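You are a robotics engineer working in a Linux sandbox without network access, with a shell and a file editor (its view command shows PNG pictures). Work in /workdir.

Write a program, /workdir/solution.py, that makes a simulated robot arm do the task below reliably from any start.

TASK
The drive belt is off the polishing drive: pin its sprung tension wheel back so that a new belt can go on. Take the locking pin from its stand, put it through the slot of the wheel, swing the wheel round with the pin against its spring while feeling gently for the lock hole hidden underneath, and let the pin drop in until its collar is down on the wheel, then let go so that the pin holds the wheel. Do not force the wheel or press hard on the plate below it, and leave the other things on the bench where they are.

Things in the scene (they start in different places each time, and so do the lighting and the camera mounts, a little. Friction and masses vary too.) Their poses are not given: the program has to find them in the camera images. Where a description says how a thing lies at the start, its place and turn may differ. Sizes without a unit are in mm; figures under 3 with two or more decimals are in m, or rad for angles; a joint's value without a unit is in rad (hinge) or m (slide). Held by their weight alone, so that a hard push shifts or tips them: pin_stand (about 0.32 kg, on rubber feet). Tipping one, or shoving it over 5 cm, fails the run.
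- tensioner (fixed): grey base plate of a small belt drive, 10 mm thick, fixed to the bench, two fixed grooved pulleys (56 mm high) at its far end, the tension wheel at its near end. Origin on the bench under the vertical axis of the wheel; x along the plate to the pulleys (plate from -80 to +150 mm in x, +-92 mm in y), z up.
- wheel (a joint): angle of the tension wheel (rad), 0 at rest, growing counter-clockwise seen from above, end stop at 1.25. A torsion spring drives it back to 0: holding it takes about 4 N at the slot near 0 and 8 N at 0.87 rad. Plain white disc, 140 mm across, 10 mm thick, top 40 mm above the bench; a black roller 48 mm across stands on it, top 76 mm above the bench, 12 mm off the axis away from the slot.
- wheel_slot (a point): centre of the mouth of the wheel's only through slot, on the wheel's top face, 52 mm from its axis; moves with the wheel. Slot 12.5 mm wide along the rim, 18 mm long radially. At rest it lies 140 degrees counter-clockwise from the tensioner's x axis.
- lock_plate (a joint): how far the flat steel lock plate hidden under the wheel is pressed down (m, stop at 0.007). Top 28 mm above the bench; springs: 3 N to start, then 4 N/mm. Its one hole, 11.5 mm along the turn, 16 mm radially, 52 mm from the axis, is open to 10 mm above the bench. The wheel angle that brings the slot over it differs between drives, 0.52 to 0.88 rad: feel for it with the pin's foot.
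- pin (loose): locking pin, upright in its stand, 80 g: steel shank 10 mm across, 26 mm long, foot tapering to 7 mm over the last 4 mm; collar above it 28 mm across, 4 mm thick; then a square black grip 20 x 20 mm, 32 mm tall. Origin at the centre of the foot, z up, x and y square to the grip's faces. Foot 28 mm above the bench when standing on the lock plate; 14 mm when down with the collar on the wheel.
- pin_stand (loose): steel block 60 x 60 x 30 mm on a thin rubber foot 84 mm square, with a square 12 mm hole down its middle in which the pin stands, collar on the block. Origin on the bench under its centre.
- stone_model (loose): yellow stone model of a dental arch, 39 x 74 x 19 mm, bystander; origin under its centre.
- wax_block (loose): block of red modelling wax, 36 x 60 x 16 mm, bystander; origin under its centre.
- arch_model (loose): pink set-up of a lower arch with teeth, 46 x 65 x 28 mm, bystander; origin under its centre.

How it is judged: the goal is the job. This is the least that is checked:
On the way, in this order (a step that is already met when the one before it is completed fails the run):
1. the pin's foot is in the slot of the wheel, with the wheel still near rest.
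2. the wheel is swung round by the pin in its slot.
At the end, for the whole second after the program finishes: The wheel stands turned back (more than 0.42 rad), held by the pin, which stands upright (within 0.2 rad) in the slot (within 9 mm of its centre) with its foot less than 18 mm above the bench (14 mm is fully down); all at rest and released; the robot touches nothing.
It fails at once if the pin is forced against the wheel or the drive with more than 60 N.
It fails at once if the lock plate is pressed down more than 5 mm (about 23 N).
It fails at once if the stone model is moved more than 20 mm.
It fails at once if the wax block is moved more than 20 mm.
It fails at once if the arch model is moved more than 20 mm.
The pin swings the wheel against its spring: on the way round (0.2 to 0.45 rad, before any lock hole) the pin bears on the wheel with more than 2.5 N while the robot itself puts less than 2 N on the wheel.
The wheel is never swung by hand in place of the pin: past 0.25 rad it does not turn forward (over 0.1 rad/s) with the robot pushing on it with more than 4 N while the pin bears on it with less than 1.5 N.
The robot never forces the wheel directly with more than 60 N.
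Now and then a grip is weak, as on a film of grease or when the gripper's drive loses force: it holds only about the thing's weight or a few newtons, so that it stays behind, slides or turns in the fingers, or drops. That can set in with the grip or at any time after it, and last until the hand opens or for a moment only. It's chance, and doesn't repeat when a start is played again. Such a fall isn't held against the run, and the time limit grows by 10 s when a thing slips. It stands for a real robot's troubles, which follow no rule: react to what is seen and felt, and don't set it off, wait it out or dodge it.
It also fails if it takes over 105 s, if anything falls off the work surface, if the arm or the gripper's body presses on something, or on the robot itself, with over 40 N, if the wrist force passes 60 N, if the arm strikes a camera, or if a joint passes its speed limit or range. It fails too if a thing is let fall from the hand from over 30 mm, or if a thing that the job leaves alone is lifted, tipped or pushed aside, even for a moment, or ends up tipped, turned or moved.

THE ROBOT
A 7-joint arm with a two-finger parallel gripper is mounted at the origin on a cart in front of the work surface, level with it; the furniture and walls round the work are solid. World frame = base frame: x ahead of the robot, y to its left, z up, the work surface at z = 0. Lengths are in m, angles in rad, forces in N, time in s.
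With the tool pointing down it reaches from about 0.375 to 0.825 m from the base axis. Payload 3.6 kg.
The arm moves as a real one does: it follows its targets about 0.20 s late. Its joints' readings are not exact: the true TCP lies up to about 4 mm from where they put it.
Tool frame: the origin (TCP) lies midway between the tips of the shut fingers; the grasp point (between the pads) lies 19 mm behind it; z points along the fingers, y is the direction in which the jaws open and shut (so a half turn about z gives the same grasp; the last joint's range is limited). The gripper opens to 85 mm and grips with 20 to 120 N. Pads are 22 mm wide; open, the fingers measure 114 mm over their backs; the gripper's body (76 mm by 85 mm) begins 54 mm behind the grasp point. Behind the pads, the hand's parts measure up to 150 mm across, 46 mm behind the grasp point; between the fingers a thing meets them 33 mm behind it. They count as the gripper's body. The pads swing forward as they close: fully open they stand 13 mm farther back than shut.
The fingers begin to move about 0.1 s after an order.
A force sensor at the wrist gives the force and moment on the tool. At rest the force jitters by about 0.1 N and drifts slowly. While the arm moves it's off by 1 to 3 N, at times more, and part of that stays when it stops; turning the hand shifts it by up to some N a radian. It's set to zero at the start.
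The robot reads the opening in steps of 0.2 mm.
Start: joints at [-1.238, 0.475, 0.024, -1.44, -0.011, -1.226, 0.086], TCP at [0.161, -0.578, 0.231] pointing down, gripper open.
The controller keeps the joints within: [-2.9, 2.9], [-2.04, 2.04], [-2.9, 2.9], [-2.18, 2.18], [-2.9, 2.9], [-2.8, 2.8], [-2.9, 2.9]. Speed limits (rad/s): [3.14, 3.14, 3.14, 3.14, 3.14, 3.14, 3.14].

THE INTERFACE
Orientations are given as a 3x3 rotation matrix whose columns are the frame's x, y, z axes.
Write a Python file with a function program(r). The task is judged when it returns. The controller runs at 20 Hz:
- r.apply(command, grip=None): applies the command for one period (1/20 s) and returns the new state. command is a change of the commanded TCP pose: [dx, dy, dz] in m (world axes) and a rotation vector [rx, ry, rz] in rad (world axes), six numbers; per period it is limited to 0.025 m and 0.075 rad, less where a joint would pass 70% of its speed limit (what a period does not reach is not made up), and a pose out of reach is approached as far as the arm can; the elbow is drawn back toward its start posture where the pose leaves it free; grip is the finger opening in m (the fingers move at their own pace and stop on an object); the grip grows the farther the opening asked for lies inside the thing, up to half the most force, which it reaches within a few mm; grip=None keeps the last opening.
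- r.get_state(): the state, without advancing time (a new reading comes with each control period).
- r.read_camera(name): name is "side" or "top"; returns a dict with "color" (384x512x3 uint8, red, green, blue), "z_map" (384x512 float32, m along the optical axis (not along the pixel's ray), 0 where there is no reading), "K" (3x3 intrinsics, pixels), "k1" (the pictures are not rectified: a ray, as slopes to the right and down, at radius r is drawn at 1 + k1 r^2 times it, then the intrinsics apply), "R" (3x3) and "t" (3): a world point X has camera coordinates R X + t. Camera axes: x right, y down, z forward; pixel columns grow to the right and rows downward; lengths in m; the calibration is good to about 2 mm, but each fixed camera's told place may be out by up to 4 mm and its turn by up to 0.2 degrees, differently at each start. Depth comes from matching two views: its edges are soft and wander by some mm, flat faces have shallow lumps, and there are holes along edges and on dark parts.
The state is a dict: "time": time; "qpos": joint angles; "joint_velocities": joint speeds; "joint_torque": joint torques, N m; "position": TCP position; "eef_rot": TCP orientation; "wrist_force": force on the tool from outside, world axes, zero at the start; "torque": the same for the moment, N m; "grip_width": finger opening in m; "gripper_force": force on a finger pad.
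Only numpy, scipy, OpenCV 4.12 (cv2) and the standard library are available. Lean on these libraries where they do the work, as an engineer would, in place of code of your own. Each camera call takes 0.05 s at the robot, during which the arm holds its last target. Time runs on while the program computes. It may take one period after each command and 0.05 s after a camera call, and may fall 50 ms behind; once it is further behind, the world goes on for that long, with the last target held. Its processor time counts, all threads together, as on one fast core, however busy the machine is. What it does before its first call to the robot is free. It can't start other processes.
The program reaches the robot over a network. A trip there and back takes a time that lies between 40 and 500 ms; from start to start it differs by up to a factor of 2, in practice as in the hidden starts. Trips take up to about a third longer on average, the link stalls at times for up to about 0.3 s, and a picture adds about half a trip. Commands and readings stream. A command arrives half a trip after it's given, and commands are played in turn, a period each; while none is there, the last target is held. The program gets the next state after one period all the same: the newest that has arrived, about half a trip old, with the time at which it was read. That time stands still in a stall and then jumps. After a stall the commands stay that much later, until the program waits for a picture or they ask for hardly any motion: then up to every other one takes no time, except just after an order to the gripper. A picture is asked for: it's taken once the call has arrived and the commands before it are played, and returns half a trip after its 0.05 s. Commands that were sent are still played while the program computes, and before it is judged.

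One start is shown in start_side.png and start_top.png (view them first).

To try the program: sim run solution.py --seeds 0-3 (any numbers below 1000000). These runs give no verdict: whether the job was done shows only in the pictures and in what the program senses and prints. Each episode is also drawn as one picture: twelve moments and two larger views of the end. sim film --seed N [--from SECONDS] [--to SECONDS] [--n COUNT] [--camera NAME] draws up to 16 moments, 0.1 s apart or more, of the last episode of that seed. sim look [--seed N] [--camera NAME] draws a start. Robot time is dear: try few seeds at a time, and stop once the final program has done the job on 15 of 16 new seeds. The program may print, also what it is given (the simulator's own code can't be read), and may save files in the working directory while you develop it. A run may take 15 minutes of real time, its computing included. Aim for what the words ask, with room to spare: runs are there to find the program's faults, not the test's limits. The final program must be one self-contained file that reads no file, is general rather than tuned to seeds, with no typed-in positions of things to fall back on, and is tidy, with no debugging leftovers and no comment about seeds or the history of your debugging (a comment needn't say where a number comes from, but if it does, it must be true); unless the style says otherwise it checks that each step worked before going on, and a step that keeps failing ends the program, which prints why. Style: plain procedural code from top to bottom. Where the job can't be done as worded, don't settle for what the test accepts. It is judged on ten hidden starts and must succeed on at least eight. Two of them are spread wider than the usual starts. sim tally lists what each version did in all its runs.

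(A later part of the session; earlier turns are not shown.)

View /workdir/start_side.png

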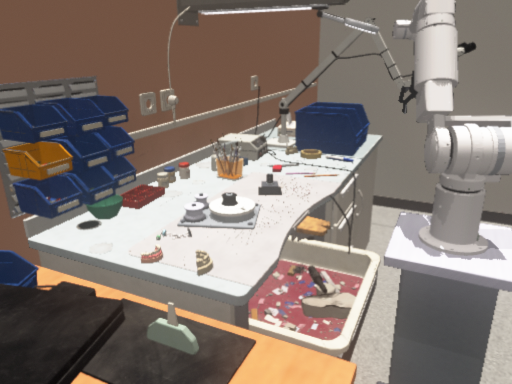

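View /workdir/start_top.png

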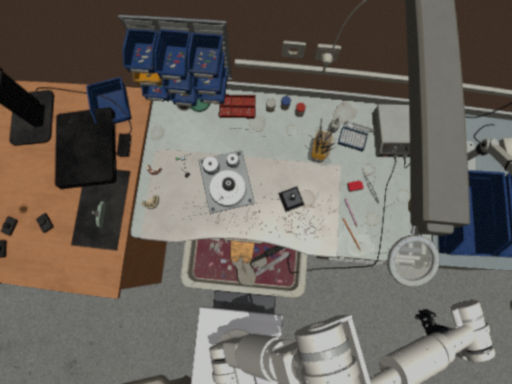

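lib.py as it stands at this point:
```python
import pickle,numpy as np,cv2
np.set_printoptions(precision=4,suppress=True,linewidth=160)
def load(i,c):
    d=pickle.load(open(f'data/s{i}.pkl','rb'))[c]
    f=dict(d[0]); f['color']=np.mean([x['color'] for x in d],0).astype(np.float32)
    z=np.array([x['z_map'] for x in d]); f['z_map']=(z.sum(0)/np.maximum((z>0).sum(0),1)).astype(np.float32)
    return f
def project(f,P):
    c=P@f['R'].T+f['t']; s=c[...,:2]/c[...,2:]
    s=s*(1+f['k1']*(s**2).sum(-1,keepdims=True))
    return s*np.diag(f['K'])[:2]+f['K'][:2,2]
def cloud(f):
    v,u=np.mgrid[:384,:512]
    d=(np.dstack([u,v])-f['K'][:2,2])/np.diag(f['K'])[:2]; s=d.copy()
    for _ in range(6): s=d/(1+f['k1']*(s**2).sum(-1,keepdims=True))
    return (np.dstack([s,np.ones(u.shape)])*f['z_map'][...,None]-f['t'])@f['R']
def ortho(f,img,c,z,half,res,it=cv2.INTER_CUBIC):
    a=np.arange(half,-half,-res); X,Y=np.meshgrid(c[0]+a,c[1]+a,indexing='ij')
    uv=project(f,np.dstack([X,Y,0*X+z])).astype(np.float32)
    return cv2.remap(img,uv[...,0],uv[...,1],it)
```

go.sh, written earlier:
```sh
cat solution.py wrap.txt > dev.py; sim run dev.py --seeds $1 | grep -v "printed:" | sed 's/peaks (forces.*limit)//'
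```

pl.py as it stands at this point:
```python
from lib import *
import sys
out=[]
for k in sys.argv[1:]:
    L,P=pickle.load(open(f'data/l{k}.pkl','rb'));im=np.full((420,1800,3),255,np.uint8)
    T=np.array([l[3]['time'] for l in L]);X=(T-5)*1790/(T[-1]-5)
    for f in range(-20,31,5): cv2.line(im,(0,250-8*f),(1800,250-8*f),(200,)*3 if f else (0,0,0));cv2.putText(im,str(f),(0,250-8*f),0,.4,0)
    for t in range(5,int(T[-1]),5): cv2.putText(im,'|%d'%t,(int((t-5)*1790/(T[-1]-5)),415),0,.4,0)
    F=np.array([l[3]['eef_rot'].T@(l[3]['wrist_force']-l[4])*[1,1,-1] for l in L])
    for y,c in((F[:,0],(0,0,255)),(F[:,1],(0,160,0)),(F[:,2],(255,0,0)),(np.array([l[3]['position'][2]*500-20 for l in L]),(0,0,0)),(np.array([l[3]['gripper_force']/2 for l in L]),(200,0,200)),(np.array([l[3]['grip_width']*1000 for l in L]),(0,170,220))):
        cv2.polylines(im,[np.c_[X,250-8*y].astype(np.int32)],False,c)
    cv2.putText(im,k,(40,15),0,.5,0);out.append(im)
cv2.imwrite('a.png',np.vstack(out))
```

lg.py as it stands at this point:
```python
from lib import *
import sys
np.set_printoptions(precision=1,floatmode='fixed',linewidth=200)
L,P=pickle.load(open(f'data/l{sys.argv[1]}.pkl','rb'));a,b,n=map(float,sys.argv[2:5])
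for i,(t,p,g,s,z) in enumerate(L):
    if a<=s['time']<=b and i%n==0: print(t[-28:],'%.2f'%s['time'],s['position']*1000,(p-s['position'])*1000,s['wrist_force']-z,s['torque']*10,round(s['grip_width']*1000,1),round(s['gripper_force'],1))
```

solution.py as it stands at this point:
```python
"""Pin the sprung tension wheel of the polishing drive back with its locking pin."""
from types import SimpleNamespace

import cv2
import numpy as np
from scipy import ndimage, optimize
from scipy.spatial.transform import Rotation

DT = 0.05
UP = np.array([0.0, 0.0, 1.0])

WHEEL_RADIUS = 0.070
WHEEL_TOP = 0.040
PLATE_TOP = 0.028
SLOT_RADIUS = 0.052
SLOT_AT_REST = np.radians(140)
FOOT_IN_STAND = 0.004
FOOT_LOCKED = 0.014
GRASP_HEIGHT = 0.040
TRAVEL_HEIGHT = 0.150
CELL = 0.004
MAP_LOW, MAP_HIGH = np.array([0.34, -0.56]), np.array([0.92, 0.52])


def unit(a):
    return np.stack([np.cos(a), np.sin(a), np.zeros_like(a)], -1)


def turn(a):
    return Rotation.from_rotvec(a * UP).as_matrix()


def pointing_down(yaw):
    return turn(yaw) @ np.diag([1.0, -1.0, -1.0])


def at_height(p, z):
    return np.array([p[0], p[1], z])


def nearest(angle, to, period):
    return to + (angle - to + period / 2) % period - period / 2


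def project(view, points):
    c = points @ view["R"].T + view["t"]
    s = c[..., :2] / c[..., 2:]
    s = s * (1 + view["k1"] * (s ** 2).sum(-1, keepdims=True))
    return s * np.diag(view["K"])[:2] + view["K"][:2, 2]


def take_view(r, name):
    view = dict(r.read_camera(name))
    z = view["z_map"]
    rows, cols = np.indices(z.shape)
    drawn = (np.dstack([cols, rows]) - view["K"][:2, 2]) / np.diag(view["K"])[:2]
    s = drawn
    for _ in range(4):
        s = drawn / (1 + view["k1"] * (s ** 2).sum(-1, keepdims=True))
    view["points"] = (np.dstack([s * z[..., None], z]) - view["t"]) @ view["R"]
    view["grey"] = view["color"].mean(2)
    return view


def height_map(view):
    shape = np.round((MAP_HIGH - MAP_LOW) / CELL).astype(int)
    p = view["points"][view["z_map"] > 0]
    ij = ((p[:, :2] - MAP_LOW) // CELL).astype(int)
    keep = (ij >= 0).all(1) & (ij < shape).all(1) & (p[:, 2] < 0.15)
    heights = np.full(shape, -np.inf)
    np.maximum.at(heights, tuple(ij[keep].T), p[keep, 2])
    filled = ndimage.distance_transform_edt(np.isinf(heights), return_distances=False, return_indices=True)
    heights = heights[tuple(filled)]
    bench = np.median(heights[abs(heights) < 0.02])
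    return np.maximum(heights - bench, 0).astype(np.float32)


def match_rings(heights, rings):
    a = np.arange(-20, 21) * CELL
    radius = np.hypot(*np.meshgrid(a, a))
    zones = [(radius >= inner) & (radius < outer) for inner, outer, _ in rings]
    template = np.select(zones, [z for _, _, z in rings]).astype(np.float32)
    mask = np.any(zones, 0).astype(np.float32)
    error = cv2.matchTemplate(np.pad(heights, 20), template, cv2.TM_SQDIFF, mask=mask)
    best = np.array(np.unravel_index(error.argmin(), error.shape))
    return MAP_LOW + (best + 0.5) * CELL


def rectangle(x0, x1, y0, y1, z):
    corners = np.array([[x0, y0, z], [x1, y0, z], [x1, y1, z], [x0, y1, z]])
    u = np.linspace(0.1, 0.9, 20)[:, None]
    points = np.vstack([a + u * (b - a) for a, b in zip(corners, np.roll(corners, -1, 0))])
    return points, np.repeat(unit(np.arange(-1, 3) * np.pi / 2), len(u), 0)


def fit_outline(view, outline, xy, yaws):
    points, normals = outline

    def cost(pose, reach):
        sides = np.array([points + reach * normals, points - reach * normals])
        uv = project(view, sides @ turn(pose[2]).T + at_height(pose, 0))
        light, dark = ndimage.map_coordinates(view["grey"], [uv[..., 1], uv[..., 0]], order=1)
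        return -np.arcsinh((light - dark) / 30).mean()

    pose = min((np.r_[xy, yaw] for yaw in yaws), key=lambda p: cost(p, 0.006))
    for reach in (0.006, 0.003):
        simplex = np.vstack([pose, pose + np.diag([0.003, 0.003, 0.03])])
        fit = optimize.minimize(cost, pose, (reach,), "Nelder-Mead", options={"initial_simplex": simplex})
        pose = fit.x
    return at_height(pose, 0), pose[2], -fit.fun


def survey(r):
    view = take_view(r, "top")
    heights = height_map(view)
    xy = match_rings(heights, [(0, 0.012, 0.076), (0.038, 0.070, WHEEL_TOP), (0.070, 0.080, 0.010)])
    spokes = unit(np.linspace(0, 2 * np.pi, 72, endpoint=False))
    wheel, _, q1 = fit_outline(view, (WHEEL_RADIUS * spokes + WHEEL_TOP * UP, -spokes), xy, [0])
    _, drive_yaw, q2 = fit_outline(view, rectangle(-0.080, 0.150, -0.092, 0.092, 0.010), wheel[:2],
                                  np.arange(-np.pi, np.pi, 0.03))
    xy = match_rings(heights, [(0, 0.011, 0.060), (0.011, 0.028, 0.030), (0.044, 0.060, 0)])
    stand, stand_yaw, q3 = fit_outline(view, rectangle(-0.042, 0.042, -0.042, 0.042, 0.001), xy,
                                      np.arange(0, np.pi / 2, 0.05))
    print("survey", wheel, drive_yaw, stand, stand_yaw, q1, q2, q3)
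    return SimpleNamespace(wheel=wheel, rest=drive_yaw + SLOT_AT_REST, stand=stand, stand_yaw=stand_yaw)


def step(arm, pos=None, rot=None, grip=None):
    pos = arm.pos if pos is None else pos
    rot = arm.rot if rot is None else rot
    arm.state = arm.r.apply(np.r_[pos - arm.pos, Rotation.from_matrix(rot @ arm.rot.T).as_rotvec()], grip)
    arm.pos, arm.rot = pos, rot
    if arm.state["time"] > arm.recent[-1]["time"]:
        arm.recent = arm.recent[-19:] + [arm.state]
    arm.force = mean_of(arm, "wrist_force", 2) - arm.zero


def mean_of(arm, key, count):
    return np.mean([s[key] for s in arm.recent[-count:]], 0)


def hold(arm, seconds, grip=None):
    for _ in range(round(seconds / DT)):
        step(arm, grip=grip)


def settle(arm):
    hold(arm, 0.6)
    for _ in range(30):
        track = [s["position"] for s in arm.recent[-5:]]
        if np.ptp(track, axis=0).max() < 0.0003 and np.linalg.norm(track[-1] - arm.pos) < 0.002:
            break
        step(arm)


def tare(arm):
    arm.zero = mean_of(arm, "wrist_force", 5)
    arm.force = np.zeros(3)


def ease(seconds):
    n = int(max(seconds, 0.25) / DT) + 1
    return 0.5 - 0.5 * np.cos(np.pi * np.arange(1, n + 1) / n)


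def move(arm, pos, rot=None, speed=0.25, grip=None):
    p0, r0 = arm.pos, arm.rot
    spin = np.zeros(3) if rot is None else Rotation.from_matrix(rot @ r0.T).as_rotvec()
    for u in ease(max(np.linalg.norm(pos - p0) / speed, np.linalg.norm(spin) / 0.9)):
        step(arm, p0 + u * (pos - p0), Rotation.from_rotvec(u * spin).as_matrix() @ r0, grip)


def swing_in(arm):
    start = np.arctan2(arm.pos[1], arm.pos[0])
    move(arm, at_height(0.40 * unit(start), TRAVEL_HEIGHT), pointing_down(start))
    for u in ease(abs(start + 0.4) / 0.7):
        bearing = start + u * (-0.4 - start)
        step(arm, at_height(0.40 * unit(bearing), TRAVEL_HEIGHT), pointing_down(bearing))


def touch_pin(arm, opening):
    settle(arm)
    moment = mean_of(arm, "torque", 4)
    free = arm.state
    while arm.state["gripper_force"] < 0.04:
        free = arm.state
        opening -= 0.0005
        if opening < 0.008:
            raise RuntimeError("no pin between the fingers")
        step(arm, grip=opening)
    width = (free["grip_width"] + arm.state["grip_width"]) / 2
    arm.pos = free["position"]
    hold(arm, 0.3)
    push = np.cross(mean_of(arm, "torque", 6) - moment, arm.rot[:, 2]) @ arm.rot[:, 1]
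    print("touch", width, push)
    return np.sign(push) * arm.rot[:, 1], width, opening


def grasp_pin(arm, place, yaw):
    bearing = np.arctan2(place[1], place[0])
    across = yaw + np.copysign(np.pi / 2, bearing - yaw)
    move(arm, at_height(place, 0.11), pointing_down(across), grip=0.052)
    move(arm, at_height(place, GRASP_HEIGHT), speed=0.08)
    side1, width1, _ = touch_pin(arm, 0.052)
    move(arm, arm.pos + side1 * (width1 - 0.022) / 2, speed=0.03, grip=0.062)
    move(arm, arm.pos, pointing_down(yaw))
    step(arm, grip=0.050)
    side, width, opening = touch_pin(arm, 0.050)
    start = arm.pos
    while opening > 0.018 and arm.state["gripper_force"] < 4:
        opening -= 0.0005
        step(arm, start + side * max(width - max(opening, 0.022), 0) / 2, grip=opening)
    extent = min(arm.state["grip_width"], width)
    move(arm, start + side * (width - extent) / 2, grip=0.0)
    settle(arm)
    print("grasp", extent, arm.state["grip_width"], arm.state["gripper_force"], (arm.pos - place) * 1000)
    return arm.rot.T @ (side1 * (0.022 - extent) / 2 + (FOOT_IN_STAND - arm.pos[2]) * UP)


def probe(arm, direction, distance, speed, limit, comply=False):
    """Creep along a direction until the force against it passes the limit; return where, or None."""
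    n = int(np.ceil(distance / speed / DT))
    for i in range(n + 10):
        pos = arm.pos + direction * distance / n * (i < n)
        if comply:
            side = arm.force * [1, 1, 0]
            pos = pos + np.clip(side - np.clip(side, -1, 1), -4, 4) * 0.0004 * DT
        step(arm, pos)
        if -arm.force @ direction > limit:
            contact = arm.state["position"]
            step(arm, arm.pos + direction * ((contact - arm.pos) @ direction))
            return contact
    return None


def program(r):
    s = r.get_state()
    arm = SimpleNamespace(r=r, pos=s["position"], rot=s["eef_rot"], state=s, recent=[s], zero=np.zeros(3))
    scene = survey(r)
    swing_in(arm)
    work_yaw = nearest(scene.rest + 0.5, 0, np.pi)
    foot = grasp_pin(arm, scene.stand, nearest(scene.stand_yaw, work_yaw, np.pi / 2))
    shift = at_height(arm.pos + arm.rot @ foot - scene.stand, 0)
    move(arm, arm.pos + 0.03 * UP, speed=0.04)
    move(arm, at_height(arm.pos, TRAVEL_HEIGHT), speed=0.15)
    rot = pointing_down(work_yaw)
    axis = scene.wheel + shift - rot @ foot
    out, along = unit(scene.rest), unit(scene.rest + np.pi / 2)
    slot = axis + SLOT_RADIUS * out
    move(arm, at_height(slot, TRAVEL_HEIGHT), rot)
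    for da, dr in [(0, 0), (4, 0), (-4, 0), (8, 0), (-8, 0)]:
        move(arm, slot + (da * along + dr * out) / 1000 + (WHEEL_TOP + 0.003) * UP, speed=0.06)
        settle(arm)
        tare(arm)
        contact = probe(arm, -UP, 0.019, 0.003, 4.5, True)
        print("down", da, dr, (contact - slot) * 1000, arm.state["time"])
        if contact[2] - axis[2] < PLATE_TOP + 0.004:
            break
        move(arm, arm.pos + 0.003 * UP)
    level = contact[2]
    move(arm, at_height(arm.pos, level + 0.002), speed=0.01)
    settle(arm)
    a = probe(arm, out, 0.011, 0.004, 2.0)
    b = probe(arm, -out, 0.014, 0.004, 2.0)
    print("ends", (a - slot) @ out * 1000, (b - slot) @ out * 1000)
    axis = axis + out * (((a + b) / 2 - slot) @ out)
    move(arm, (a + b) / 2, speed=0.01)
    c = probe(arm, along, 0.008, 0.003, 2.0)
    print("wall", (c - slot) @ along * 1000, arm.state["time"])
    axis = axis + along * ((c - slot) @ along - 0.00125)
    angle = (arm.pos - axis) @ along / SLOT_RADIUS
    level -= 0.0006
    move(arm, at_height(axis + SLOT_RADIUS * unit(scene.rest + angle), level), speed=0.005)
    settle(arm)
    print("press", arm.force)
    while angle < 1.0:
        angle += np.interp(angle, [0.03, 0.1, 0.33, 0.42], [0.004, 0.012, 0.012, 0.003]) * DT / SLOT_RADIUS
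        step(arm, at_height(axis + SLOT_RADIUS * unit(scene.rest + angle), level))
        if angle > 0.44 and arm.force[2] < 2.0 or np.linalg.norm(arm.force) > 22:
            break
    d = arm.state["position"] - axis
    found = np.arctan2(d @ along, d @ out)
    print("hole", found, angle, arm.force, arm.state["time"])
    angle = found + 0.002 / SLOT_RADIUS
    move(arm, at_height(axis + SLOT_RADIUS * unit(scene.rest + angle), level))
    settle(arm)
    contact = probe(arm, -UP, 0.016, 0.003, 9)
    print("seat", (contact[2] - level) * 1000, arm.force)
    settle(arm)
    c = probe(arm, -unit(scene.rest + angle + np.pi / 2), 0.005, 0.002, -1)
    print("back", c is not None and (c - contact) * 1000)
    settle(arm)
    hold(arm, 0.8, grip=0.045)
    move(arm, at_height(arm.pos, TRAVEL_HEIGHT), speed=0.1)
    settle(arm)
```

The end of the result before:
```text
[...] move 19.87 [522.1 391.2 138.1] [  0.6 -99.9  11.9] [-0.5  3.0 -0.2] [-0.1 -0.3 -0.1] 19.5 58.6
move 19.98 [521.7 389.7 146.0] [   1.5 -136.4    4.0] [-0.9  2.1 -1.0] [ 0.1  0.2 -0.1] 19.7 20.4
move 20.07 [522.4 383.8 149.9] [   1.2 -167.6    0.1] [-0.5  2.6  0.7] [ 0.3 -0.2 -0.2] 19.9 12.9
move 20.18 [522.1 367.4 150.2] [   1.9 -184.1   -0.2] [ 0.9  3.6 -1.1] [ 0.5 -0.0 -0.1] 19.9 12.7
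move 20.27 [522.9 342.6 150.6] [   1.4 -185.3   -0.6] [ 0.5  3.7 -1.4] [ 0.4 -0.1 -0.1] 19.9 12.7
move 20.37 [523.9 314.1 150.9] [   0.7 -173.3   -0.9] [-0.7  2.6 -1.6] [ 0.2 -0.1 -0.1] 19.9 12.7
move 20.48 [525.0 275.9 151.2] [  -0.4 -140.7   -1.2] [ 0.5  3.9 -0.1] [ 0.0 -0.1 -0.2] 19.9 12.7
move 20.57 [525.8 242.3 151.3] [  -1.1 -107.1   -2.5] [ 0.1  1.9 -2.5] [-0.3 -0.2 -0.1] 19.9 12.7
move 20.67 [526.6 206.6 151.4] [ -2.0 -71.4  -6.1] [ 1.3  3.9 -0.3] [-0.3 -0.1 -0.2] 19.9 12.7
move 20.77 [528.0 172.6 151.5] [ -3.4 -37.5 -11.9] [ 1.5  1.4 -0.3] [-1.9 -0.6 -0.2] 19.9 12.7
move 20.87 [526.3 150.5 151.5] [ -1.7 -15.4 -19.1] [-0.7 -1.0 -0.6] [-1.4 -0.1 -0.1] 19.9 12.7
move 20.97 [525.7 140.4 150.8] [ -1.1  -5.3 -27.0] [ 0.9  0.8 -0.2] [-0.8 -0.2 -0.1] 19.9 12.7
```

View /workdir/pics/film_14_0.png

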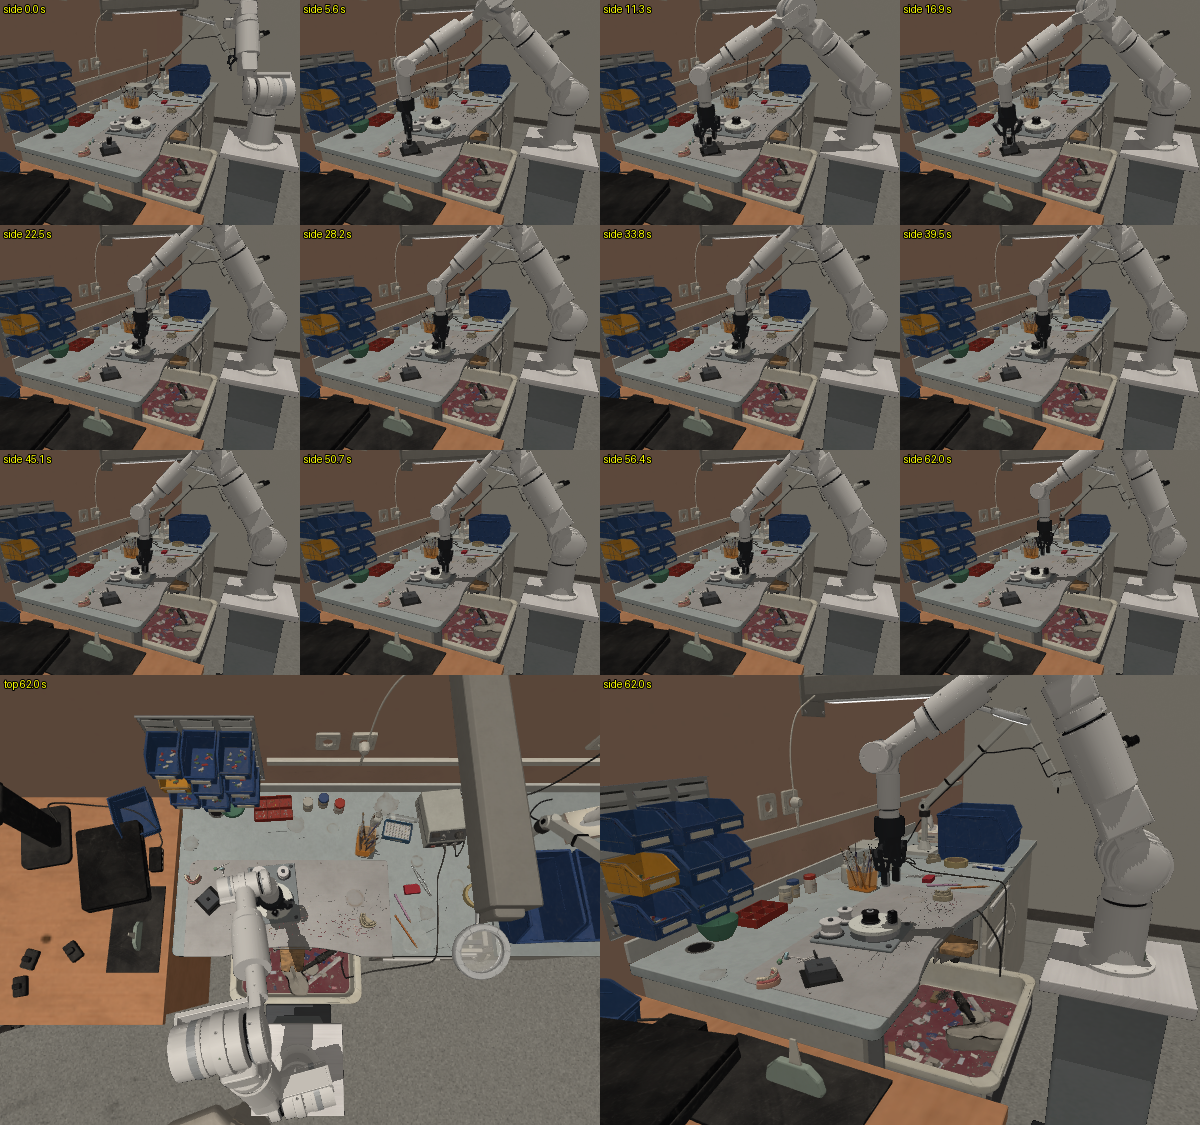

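```bash
cd /workdir; python3 - <<'E'
s=open('solution.py').read()
a=s.index('def step(arm');b=s.index('def mean_of')
s=s[:a]+'''def step(arm, pos=None, rot=None, grip=None):
    """Command a pose for one period and take in the new readings."""
    pos = arm.pos if pos is None else pos
    rot = arm.rot if rot is None else rot
    arm.state = arm.r.apply(np.r_[pos - arm.pos, Rotation.from_matrix(rot @ arm.rot.T).as_rotvec()], grip)
    arm.pos, arm.rot = pos, rot
    if arm.state["time"] > arm.recent[-1]["time"]:
        arm.recent = arm.recent[-19:] + [arm.state]
    arm.force = sensed_force(arm, 2) - arm.zero
    arm.slipped |= arm.state["gripper_force"] < FIRM_GRIP


def sensed_force(arm, count):
    """Force on the pin. The sideways part comes from the moment, which turning the hand upsets far less."""
    return at_height(np.cross(UP, mean_of(arm, "torque", count)) / SENSOR_LEVER, mean_of(arm, "wrist_force", count)[2])


'''+s[b:]
s=s.replace('arm.zero = mean_of(arm, "wrist_force", 5)','arm.zero = sensed_force(arm, 5)')
s=s.replace('TRAVEL_HEIGHT = 0.150','TRAVEL_HEIGHT = 0.130\nSENSOR_LEVER = 0.23\nFIRM_GRIP = 35.0\nFEELING_FORCE = 7.0')
s=s[:s.index('def touch_pin')]+'''def holds_pin(arm):
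    return 0.017 < arm.state["grip_width"] < 0.032


def give_way(force, slack):
    """Step for one period that yields to the part of a force beyond the slack."""
    return np.clip(force - np.clip(force, -slack, slack), -4, 4) * 0.0007 * DT


def touch_down(arm, lowest, speed):
    """Lower the pin, yielding sideways, until it meets something. Return that height, or None."""
    while arm.pos[2] > lowest:
        step(arm, arm.pos + at_height(give_way(arm.force, 1.0), -speed * DT))
        if arm.force[2] > 4.5:
            height = arm.state["position"][2]
            step(arm, at_height(arm.pos, height))
            return height
        if not holds_pin(arm):
            break
    return None


def touch_pin(arm):
    """Close slowly until a finger meets the pin. Return the direction to that finger and the opening then."""
    settle(arm)
    tare(arm)
    free = arm.state
    for opening in np.maximum(np.arange(0.050, 0.014, -0.0005), 0.021):
        free = arm.state
        step(arm, grip=opening)
        if arm.state["gripper_force"] > 0.04:
            break
    width = (free["grip_width"] + arm.state["grip_width"]) / 2
    arm.pos = free["position"]
    hold(arm, 0.3)
    jaw = arm.rot[:, 1]
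    push = (sensed_force(arm, 6) - arm.zero) @ jaw
    print("DBG touch", width, push)
    return np.sign(push) * jaw, width, opening


def squeeze(arm):
    hold(arm, 0.2, grip=0.0)
    for _ in range(26):
        step(arm)
        if all(s["gripper_force"] > FIRM_GRIP for s in arm.recent[-5:]):
            break
    arm.slipped = arm.state["gripper_force"] < FIRM_GRIP
    if not holds_pin(arm):
        raise RuntimeError("the fingers did not close on the pin")


def let_go(arm, opening):
    for _ in range(40):
        step(arm, grip=opening)
        if arm.state["grip_width"] > opening - 0.002:
            return
    raise RuntimeError("the fingers do not open")


def regrip(arm, pos):
    """Take a fresh hold of the pin, which must be standing on something."""
    for _ in range(4):
        print("The grip is weak or the pin has slid: gripping again.", arm.state["time"])
        let_go(arm, 0.036)
        move(arm, pos, speed=0.04)
        settle(arm)
        squeeze(arm)
        if not arm.slipped:
            return
    raise RuntimeError("the grip stays weak")


def grasp_pin(arm, place, yaw):
    bearing = np.arctan2(place[1], place[0])
    across = yaw + np.copysign(np.pi / 2, bearing - yaw)
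    move(arm, at_height(place, 0.11), pointing_down(across), grip=0.052)
    move(arm, at_height(place, GRASP_HEIGHT), speed=0.08)
    first_side, width, _ = touch_pin(arm)
    move(arm, arm.pos + first_side * (width - 0.022) / 2, speed=0.03, grip=0.062)
    move(arm, arm.pos, pointing_down(yaw))
    step(arm, grip=0.052)
    side, width, opening = touch_pin(arm)
    start = arm.pos
    while opening > 0.014 and arm.state["gripper_force"] < 3:
        opening -= 0.0005
        step(arm, start + side * max(width - max(opening, 0.022), 0) / 2, grip=opening)
    extent = np.clip(arm.state["grip_width"], 0.020, width)
    move(arm, start + side * (width - extent) / 2)
    squeeze(arm)
    print("DBG grasp", extent, arm.state["grip_width"], arm.state["gripper_force"], (arm.pos - place) * 1000, arm.state["time"])
    return arm.rot.T @ first_side * (0.022 - extent) / 2


def lift_pin(arm):
    seat = arm.pos
    for _ in range(4):
        if arm.slipped:
            regrip(arm, seat)
        move(arm, seat + 0.034 * UP, speed=0.04)
        settle(arm)
        if holds_pin(arm) and not arm.slipped:
            return
        tare(arm)
        touch_down(arm, seat[2] - 0.002, 0.005)
        arm.slipped = True
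    raise RuntimeError("the pin does not come out of its stand")


def put_in_slot(arm, slot, rest):
    out, along = unit(rest), unit(rest + np.pi / 2)
    on_wheel, on_plate = WHEEL_TOP + PIN_REACH, PLATE_TOP + PIN_REACH
    clear = on_wheel + (0.026 if arm.slipped else 0.008)
    for a, b in [(0, 0), (4, 0), (-4, 0), (2, 6), (-2, -6), (-2, 6), (2, -6), (8, 0), (-8, 0)]:
        move(arm, at_height(slot + (a * along + b * out) / 1000, clear), speed=0.06)
        settle(arm)
        tare(arm)
        height = touch_down(arm, on_plate - 0.016, 0.0035)
        if height is None:
            raise RuntimeError("the pin met nothing at the slot" if holds_pin(arm) else "the pin was dropped")
        first = arm.state
        hold(arm, 0.5)
        rise = arm.state["wrist_force"][2] - first["wrist_force"][2]
        sink = height - arm.state["position"][2]
        print("DBG down", a, b, (arm.state["position"] - at_height(slot, on_plate)) * 1000, rise, sink * 1000, arm.force, arm.state["time"])
        if rise < 7000 * sink + 0.5:
            return
        clear = max(height, on_wheel) + 0.005
        move(arm, at_height(arm.pos, clear), speed=0.02)
        settle(arm)
    raise RuntimeError("the slot was not found")


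def wheel_angle(arm, wheel):
    d = arm.state["position"] + arm.rot @ wheel.foot - wheel.axis
    return nearest(np.arctan2(d[1], d[0]) - wheel.rest, 0, 2 * np.pi)


def spring_load(arm, wheel):
    return -arm.force @ unit(wheel.rest + wheel_angle(arm, wheel) + np.pi / 2)


def step_round(arm, wheel, ahead, rise):
    """One period along the slot's circle, the hand turning with the wheel and yielding radially."""
    if not holds_pin(arm):
        raise RuntimeError("the pin was pulled out of the fingers")
    out = unit(wheel.rest + wheel_angle(arm, wheel))
    spin = turn(ahead / SLOT_RADIUS)
    pos = wheel.axis + spin @ (arm.pos - wheel.axis) + give_way(arm.force @ out, 2.5) * out + rise * UP
    wheel.ordered += ahead / SLOT_RADIUS
    step(arm, pos, spin @ arm.rot)


def keep_pressure(arm, target):
    return np.clip((arm.force[2] - target) * 0.0003, -0.002, 0.004) * DT


def sink_pin(arm, wheel):
    """Lower the pin, yielding to the hole's walls. Return how far it went down."""
    top, blocked = arm.state["position"][2], 0
    while blocked < 25 and arm.pos[2] > top - 0.030:
        excess = spring_load(arm, wheel) - (4.0 + 4.6 * wheel_angle(arm, wheel))
        step_round(arm, wheel, -give_way(excess, 2.0), np.clip((arm.force[2] - 10) * 0.0006, -0.003, 0.002) * DT)
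        blocked += arm.force[2] > 8
        if arm.force[2] > 8 and top - arm.state["position"][2] > 0.011:
            break
    return top - arm.state["position"][2]


def feel_for_hole(arm, wheel):
    while wheel_angle(arm, wheel) < 1.0 and wheel.ordered < 1.2 and not arm.slipped:
        speed = np.interp(wheel.ordered, [0.05, 0.15, 0.33, 0.45], [0.005, 0.008, 0.008, 0.0025])
        step_round(arm, wheel, speed * DT, keep_pressure(arm, FEELING_FORCE))
        angle, load = wheel_angle(arm, wheel), spring_load(arm, wheel)
        if not arm.slipped and (angle > 0.42 and arm.force[2] < 2.5 or load > 18):
            print("DBG hole", angle, wheel.ordered, load, arm.state["time"])
            depth = sink_pin(arm, wheel)
            print("DBG sunk", depth, wheel_angle(arm, wheel), spring_load(arm, wheel), arm.state["position"][2] - PIN_REACH)
            if depth > 0.0105:
                return True
            if load > 18:
                break
    return False


def hand_over_load(arm, wheel):
    """Ease back until the lock hole, not the hand, bears the spring."""
    step(arm, at_height(arm.pos, arm.state["position"][2]))
    start = wheel_angle(arm, wheel)
    for _ in range(100):
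        step_round(arm, wheel, -0.003 * DT, 0)
        if spring_load(arm, wheel) < 2.5:
            print("DBG eased", (start - wheel_angle(arm, wheel)) * 52)
            return True
        if wheel_angle(arm, wheel) < start - 0.1:
            break
    return False


def swing_back(arm, wheel):
    while wheel.ordered > 0:
        step_round(arm, wheel, -np.interp(wheel.ordered, [0, 0.15], [0.004, 0.015]) * DT, keep_pressure(arm, 3.0))
    settle(arm)


def lock_wheel(arm):
    scene = survey(arm.r)
    swing_in(arm)
    aside = arm.pos
    slot_yaw = nearest(scene.rest, -0.5, np.pi)
    foot = grasp_pin(arm, scene.stand, nearest(scene.stand_yaw, slot_yaw, np.pi / 2))
    shift = at_height(arm.pos + arm.rot @ foot - scene.stand, 0)
    lift_pin(arm)

    rot = pointing_down(slot_yaw)
    slot = scene.wheel + shift + SLOT_RADIUS * unit(scene.rest) - rot @ foot
    move(arm, at_height(arm.pos, TRAVEL_HEIGHT), speed=0.15)
    move(arm, at_height(slot, TRAVEL_HEIGHT), rot)
    put_in_slot(arm, slot, scene.rest)

    seat = at_height(arm.state["position"], PLATE_TOP + PIN_REACH)
    wheel = SimpleNamespace(axis=seat + rot @ foot - SLOT_RADIUS * unit(scene.rest), rest=scene.rest,
                            foot=foot, ordered=0.0)
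    for _ in range(4):
        if arm.slipped or abs(arm.state["position"][2] - seat[2]) > 0.005:
            regrip(arm, seat)
            touch_down(arm, seat[2] - 0.008, 0.003)
        if feel_for_hole(arm, wheel) and hand_over_load(arm, wheel):
            break
        print("DBG back", wheel.ordered, arm.state["time"])
        swing_back(arm, wheel)
    else:
        raise RuntimeError("the lock hole was not found")

    let_go(arm, 0.045)
    move(arm, at_height(arm.pos, TRAVEL_HEIGHT), speed=0.08)
    move(arm, aside)
    settle(arm)
    take_view(arm.r, "top")
    take_view(arm.r, "side")


def program(r):
    s = r.get_state()
    arm = SimpleNamespace(r=r, pos=s["position"], rot=s["eef_rot"], state=s, recent=[s], zero=np.zeros(3), slipped=False)
    try:
        lock_wheel(arm)
        print("Done: the pin holds the wheel.")
    except RuntimeError as reason:
        print("Stopped:", reason)
'''
s=s.replace('TRAVEL_HEIGHT = 0.130','PIN_REACH = GRASP_HEIGHT - FOOT_IN_STAND\nTRAVEL_HEIGHT = 0.130').replace('print("survey"','print("DBG survey"')
open('solution.py','w').write(s)
w=open('wrap.txt').read()
w=w.replace("_prog=program","import builtins\ndef print(*a): builtins.print(*[round(float(x),4) if isinstance(x,float) else x for x in a])\n_prog=program")
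w=w.replace("        k=int(","        wk=[(l[3]['time'],l[3]['gripper_force'],l[0]) for l,m in zip(L[1:],L) if l[3]['gripper_force']<35<=m[3]['gripper_force'] and 'let_go' not in l[0]];print('weak',wk)\n        k=int(")
open('wrap.txt','w').write(w)
p=open('pl.py').read()
p=p.replace("(l[3]['wrist_force']-l[4])","(np.array([-l[3]['torque'][1]/.23,l[3]['torque'][0]/.23,l[3]['wrist_force'][2]])-l[4])");open('pl.py','w').write(p)
p=open('lg.py').read()
p=p.replace("s['wrist_force']-z,s['torque']*10","np.array([-s['torque'][1]/.23,s['torque'][0]/.23,s['wrist_force'][2]])-z");open('lg.py','w').write(p)
E
bash go.sh 2-5 | tee o.txt; python3 pl.py $(awk '/ log /{print $2}' o.txt)
```

View /workdir/a.png

```text
seed 2: ran (55.58 s, 0.06 s of it while the program computed)
  : {'wrist_N': 17.97, 'joint_speed': 0.38}
    DBG survey [0.5633 0.1024 0.    ] -0.079 [0.5231 0.3945 0.    ] 1.4569 1.4088 0.647 1.5614
    DBG touch 0.0224 -0.0186
    DBG touch 0.0299 0.3216
    DBG grasp 0.0213 0.0199 2.8393 [-1.6145 -3.7436 40.2092] 18.8167
    The grip is weak or the pin has slid: gripping again. 18.8167
    DBG down 0 0 [ 0.2764  0.0622 -1.826 ] 3.1914 0.9646 [-1.4868 -0.1624  8.7288] 33.4083
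    DBG hole 0.5194 0.6925 5.9328 42.2583
    DBG sunk 0.0125 0.5608 5.5534 0.0136
    DBG eased 1.3491
    Done: the pin holds the wheel.
    weak [(17.4167, 9.877299517393112, 'lock_wheel/grasp_pin/squeeze/hold')]
    log 40272
seed 3: ran (54.68 s, 0.07 s of it while the program computed)
  : {'wrist_N': 17.39, 'joint_speed': 0.36}
    DBG survey [0.5333 0.0715 0.    ] -0.0576 [ 0.5238 -0.1293  0.    ] 0.6586 1.298 0.6024 1.6302
    DBG touch 0.021 -0.0102
    DBG touch 0.0223 -0.4271
    DBG grasp 0.02 0.019 58.4925 [ 0.2757  0.7824 40.2186] 17.4
    DBG down 0 0 [ 0.0049 -0.0154 -1.6582] 2.6392 0.8438 [-0.1446  0.6791  8.2806] 29.5417
    DBG hole 0.7542 0.8607 6.3588 41.9083
    DBG sunk 0.0125 0.7989 6.4409 0.0138
    DBG eased 1.6612
    Done: the pin holds the wheel.
    weak []
    log 55538
seed 4: ran (53.23 s, 0.06 s of it while the program computed)
  : {'wrist_N': 14.5, 'joint_speed': 0.44}
    DBG survey [0.7142 0.0343 0.    ] -0.2058 [ 0.6497 -0.2327  0.    ] 1.4395 1.0539 0.5309 1.5954
    DBG touch 0.0389 -0.527
    DBG touch 0.0289 0.2829
    DBG grasp 0.0213 0.0195 58.4 [ 7.0456 -4.3485 40.2278] 17.5333
    DBG down 0 0 [-0.1003 -0.048  -1.4353] 2.5375 0.7888 [-0.2331  0.5099  8.1052] 31.175
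    DBG hole 0.5287 0.6372 6.01 38.8667
    DBG sunk 0.012 0.5631 5.2603 0.014
    DBG eased 1.1488
    Done: the pin holds the wheel.
    weak []
    log 26716
seed 5: ran (53.41 s, 0.06 s of it while the program computed)
  : {'wrist_N': 14.0, 'joint_speed': 0.37}
    DBG survey [0.6851 0.0435 0.    ] -0.5248 [0.4997 0.3172 0.    ] 1.0357 1.2234 0.7686 1.5671
    DBG touch 0.0293 0.3557
    DBG touch 0.0215 -0.176
    DBG grasp 0.0204 0.0197 22.7749 [ 2.5093 -0.925  40.2153] 18.5917
    The grip is weak or the pin has slid: gripping again. 18.5917
    DBG down 0 0 [-0.0051  0.0042 -0.9664] 1.824 0.6968 [-0.1945  0.1578  7.1731] 33.0917
    DBG hole 0.5349 0.6636 5.1441 41.3333
    DBG sunk 0.0121 0.5486 3.1526 0.0141
    DBG eased 0.0021
    Done: the pin holds the wheel.
    weak [(17.1917, 26.74939602613449, 'lock_wheel/grasp_pin/squeeze/hold')]
    log 30315
seed 2 drawn, picture: /workdir/pics/film_18_2.png
seed 3 drawn, picture: /workdir/pics/film_18_3.png
seed 4 drawn, picture: /workdir/pics/film_18_4.png
seed 5 drawn, picture: /workdir/pics/film_18_5.png
4 run
```

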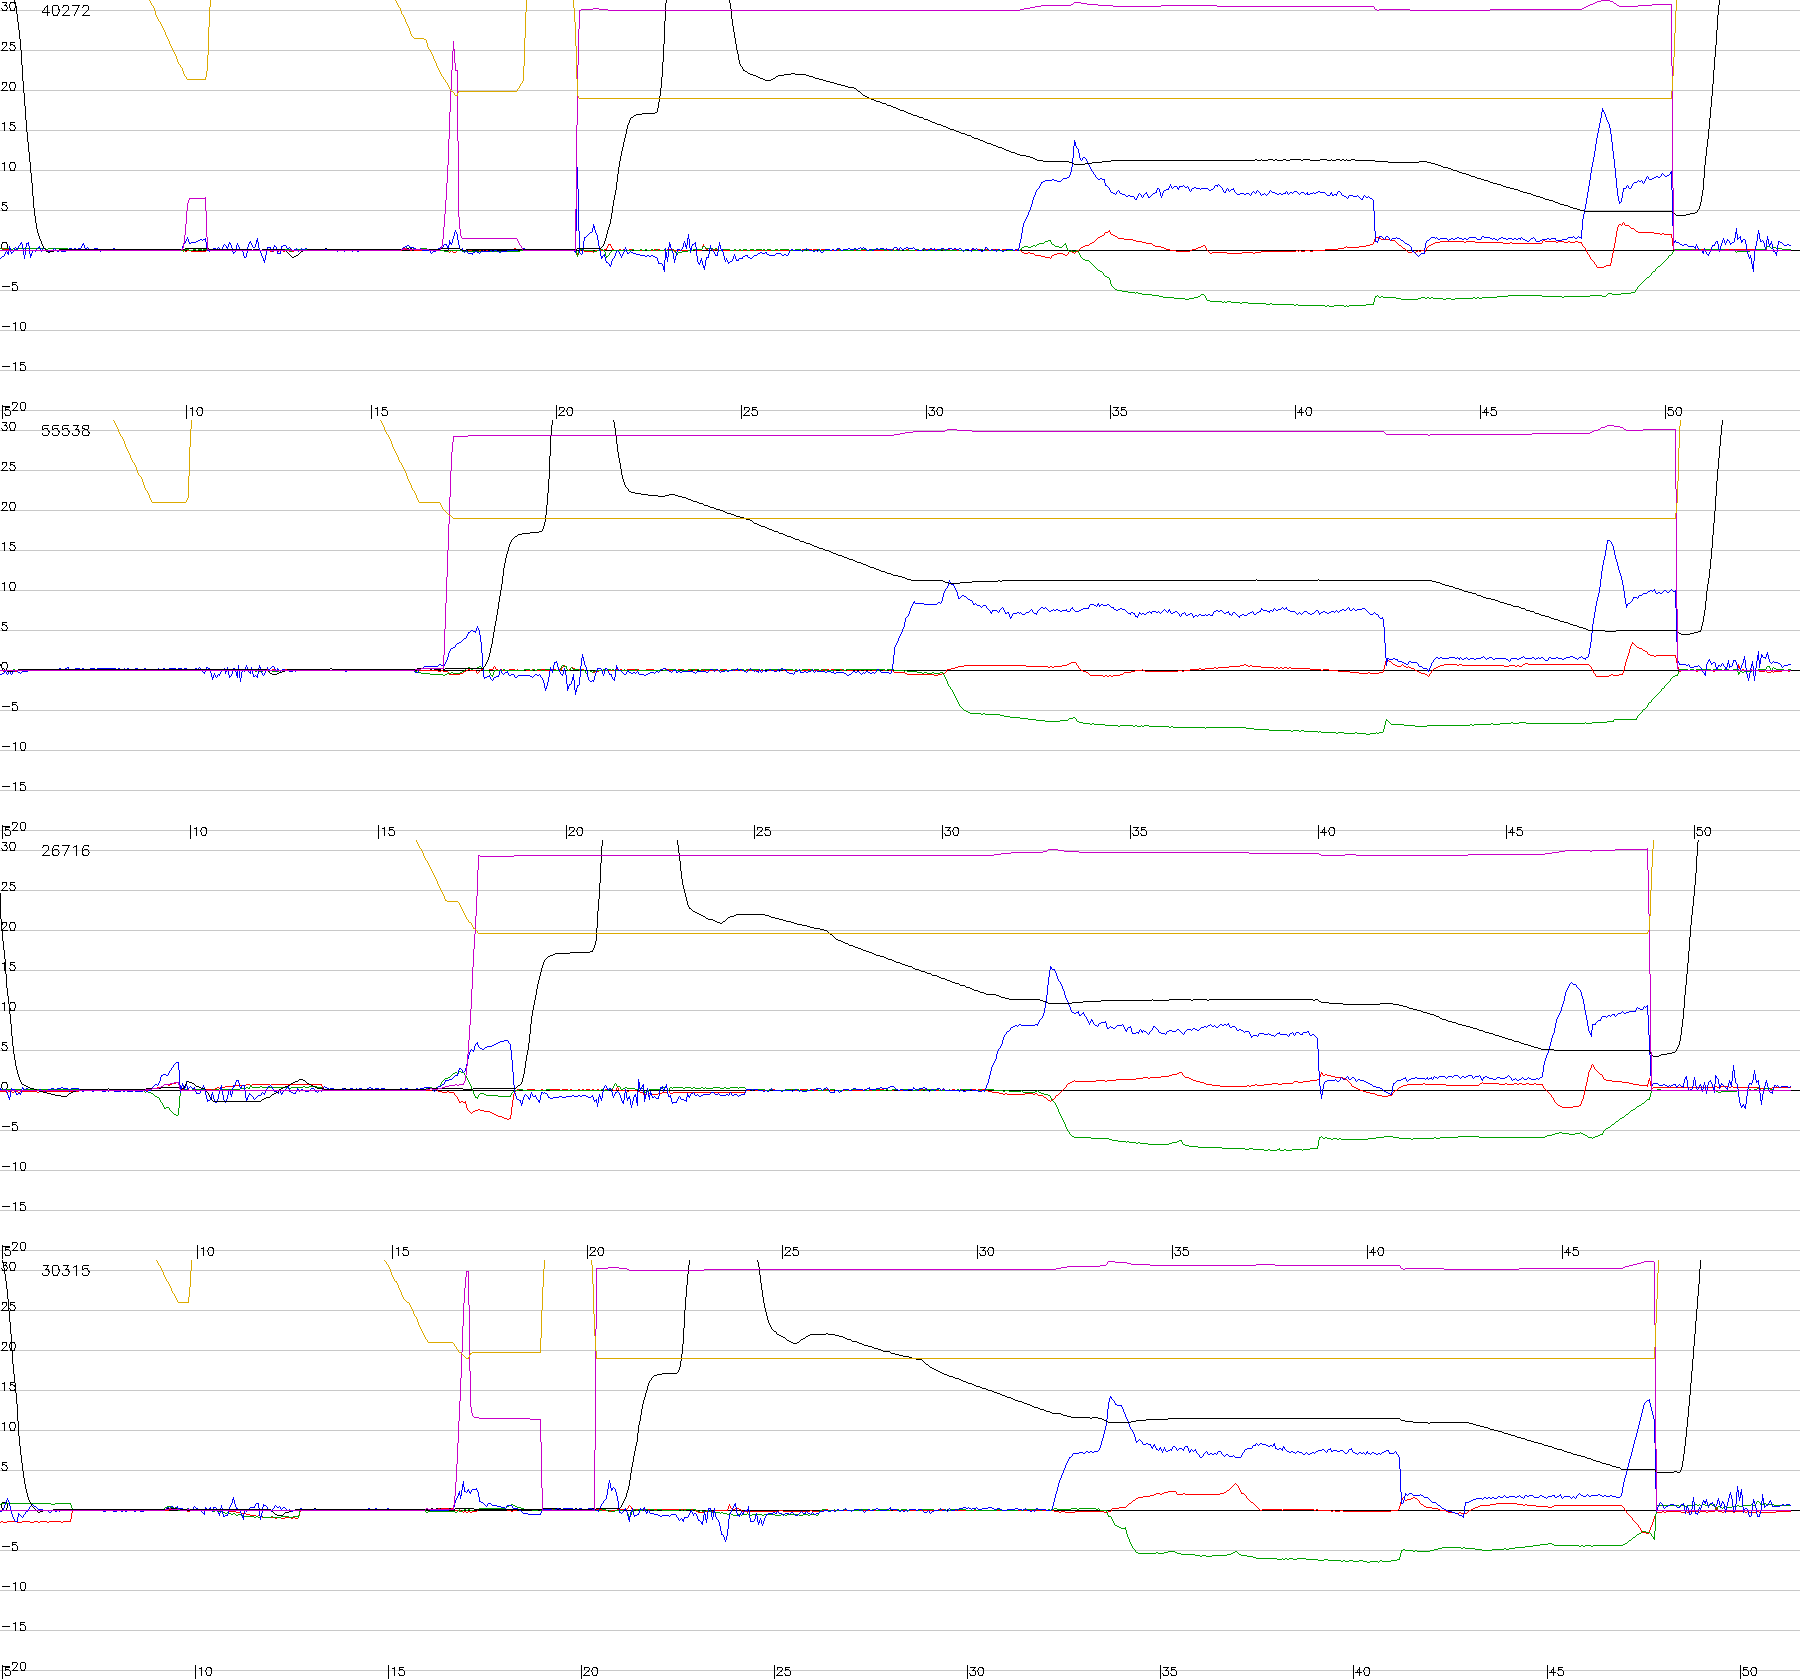

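```bash
cd /workdir; cat > end.py <<'E'
from lib import *
import sys, solution as S
out=[]
for k in sys.argv[1:]:
    L,P=pickle.load(open(f'data/l{k}.pkl','rb'))
    g=[l for l in L if 'let_go' in l[0]] or L
    p=g[-1][3]['position']*[1,1,0]
    V={n:v for i,n,v in P};col=[]
    for n,h in(('top',26),('side',30)):
        u,v=project(V[n],p+[0,0,.055]).astype(int)
        col.append(cv2.resize(V[n]['color'][v-h:v+h,u-h-(8 if n=='side' else 0):u+h-(8 if n=='side' else 0),::-1],(420,420),interpolation=2))
    cv2.putText(col[0],k,(5,20),0,.6,(0,0,255));out.append(np.vstack(col))
    class R: read_camera=staticmethod(lambda n:V[n])
    H=S.height_map(S.take_view(R,'top'));i,j=((p[:2]-S.MAP_LOW)//S.CELL).astype(int);print(k,np.sort(H[i-4:i+5,j-4:j+5].ravel())[::-1][[0,4,9]])
while len(out)%4: out.append(out[0]*0)
cv2.imwrite('b.png',np.vstack([np.hstack(out[i:i+4]) for i in range(0,len(out),4)]))
E
python3 end.py $(awk '/ log /{print $2}' o.txt)
```

View /workdir/b.png

```text
40272 [0.0768 0.0738 0.0699]
55538 [0.0781 0.0744 0.0714]
26716 [0.0771 0.0733 0.0708]
30315 [0.0732 0.0706 0.0673]
```

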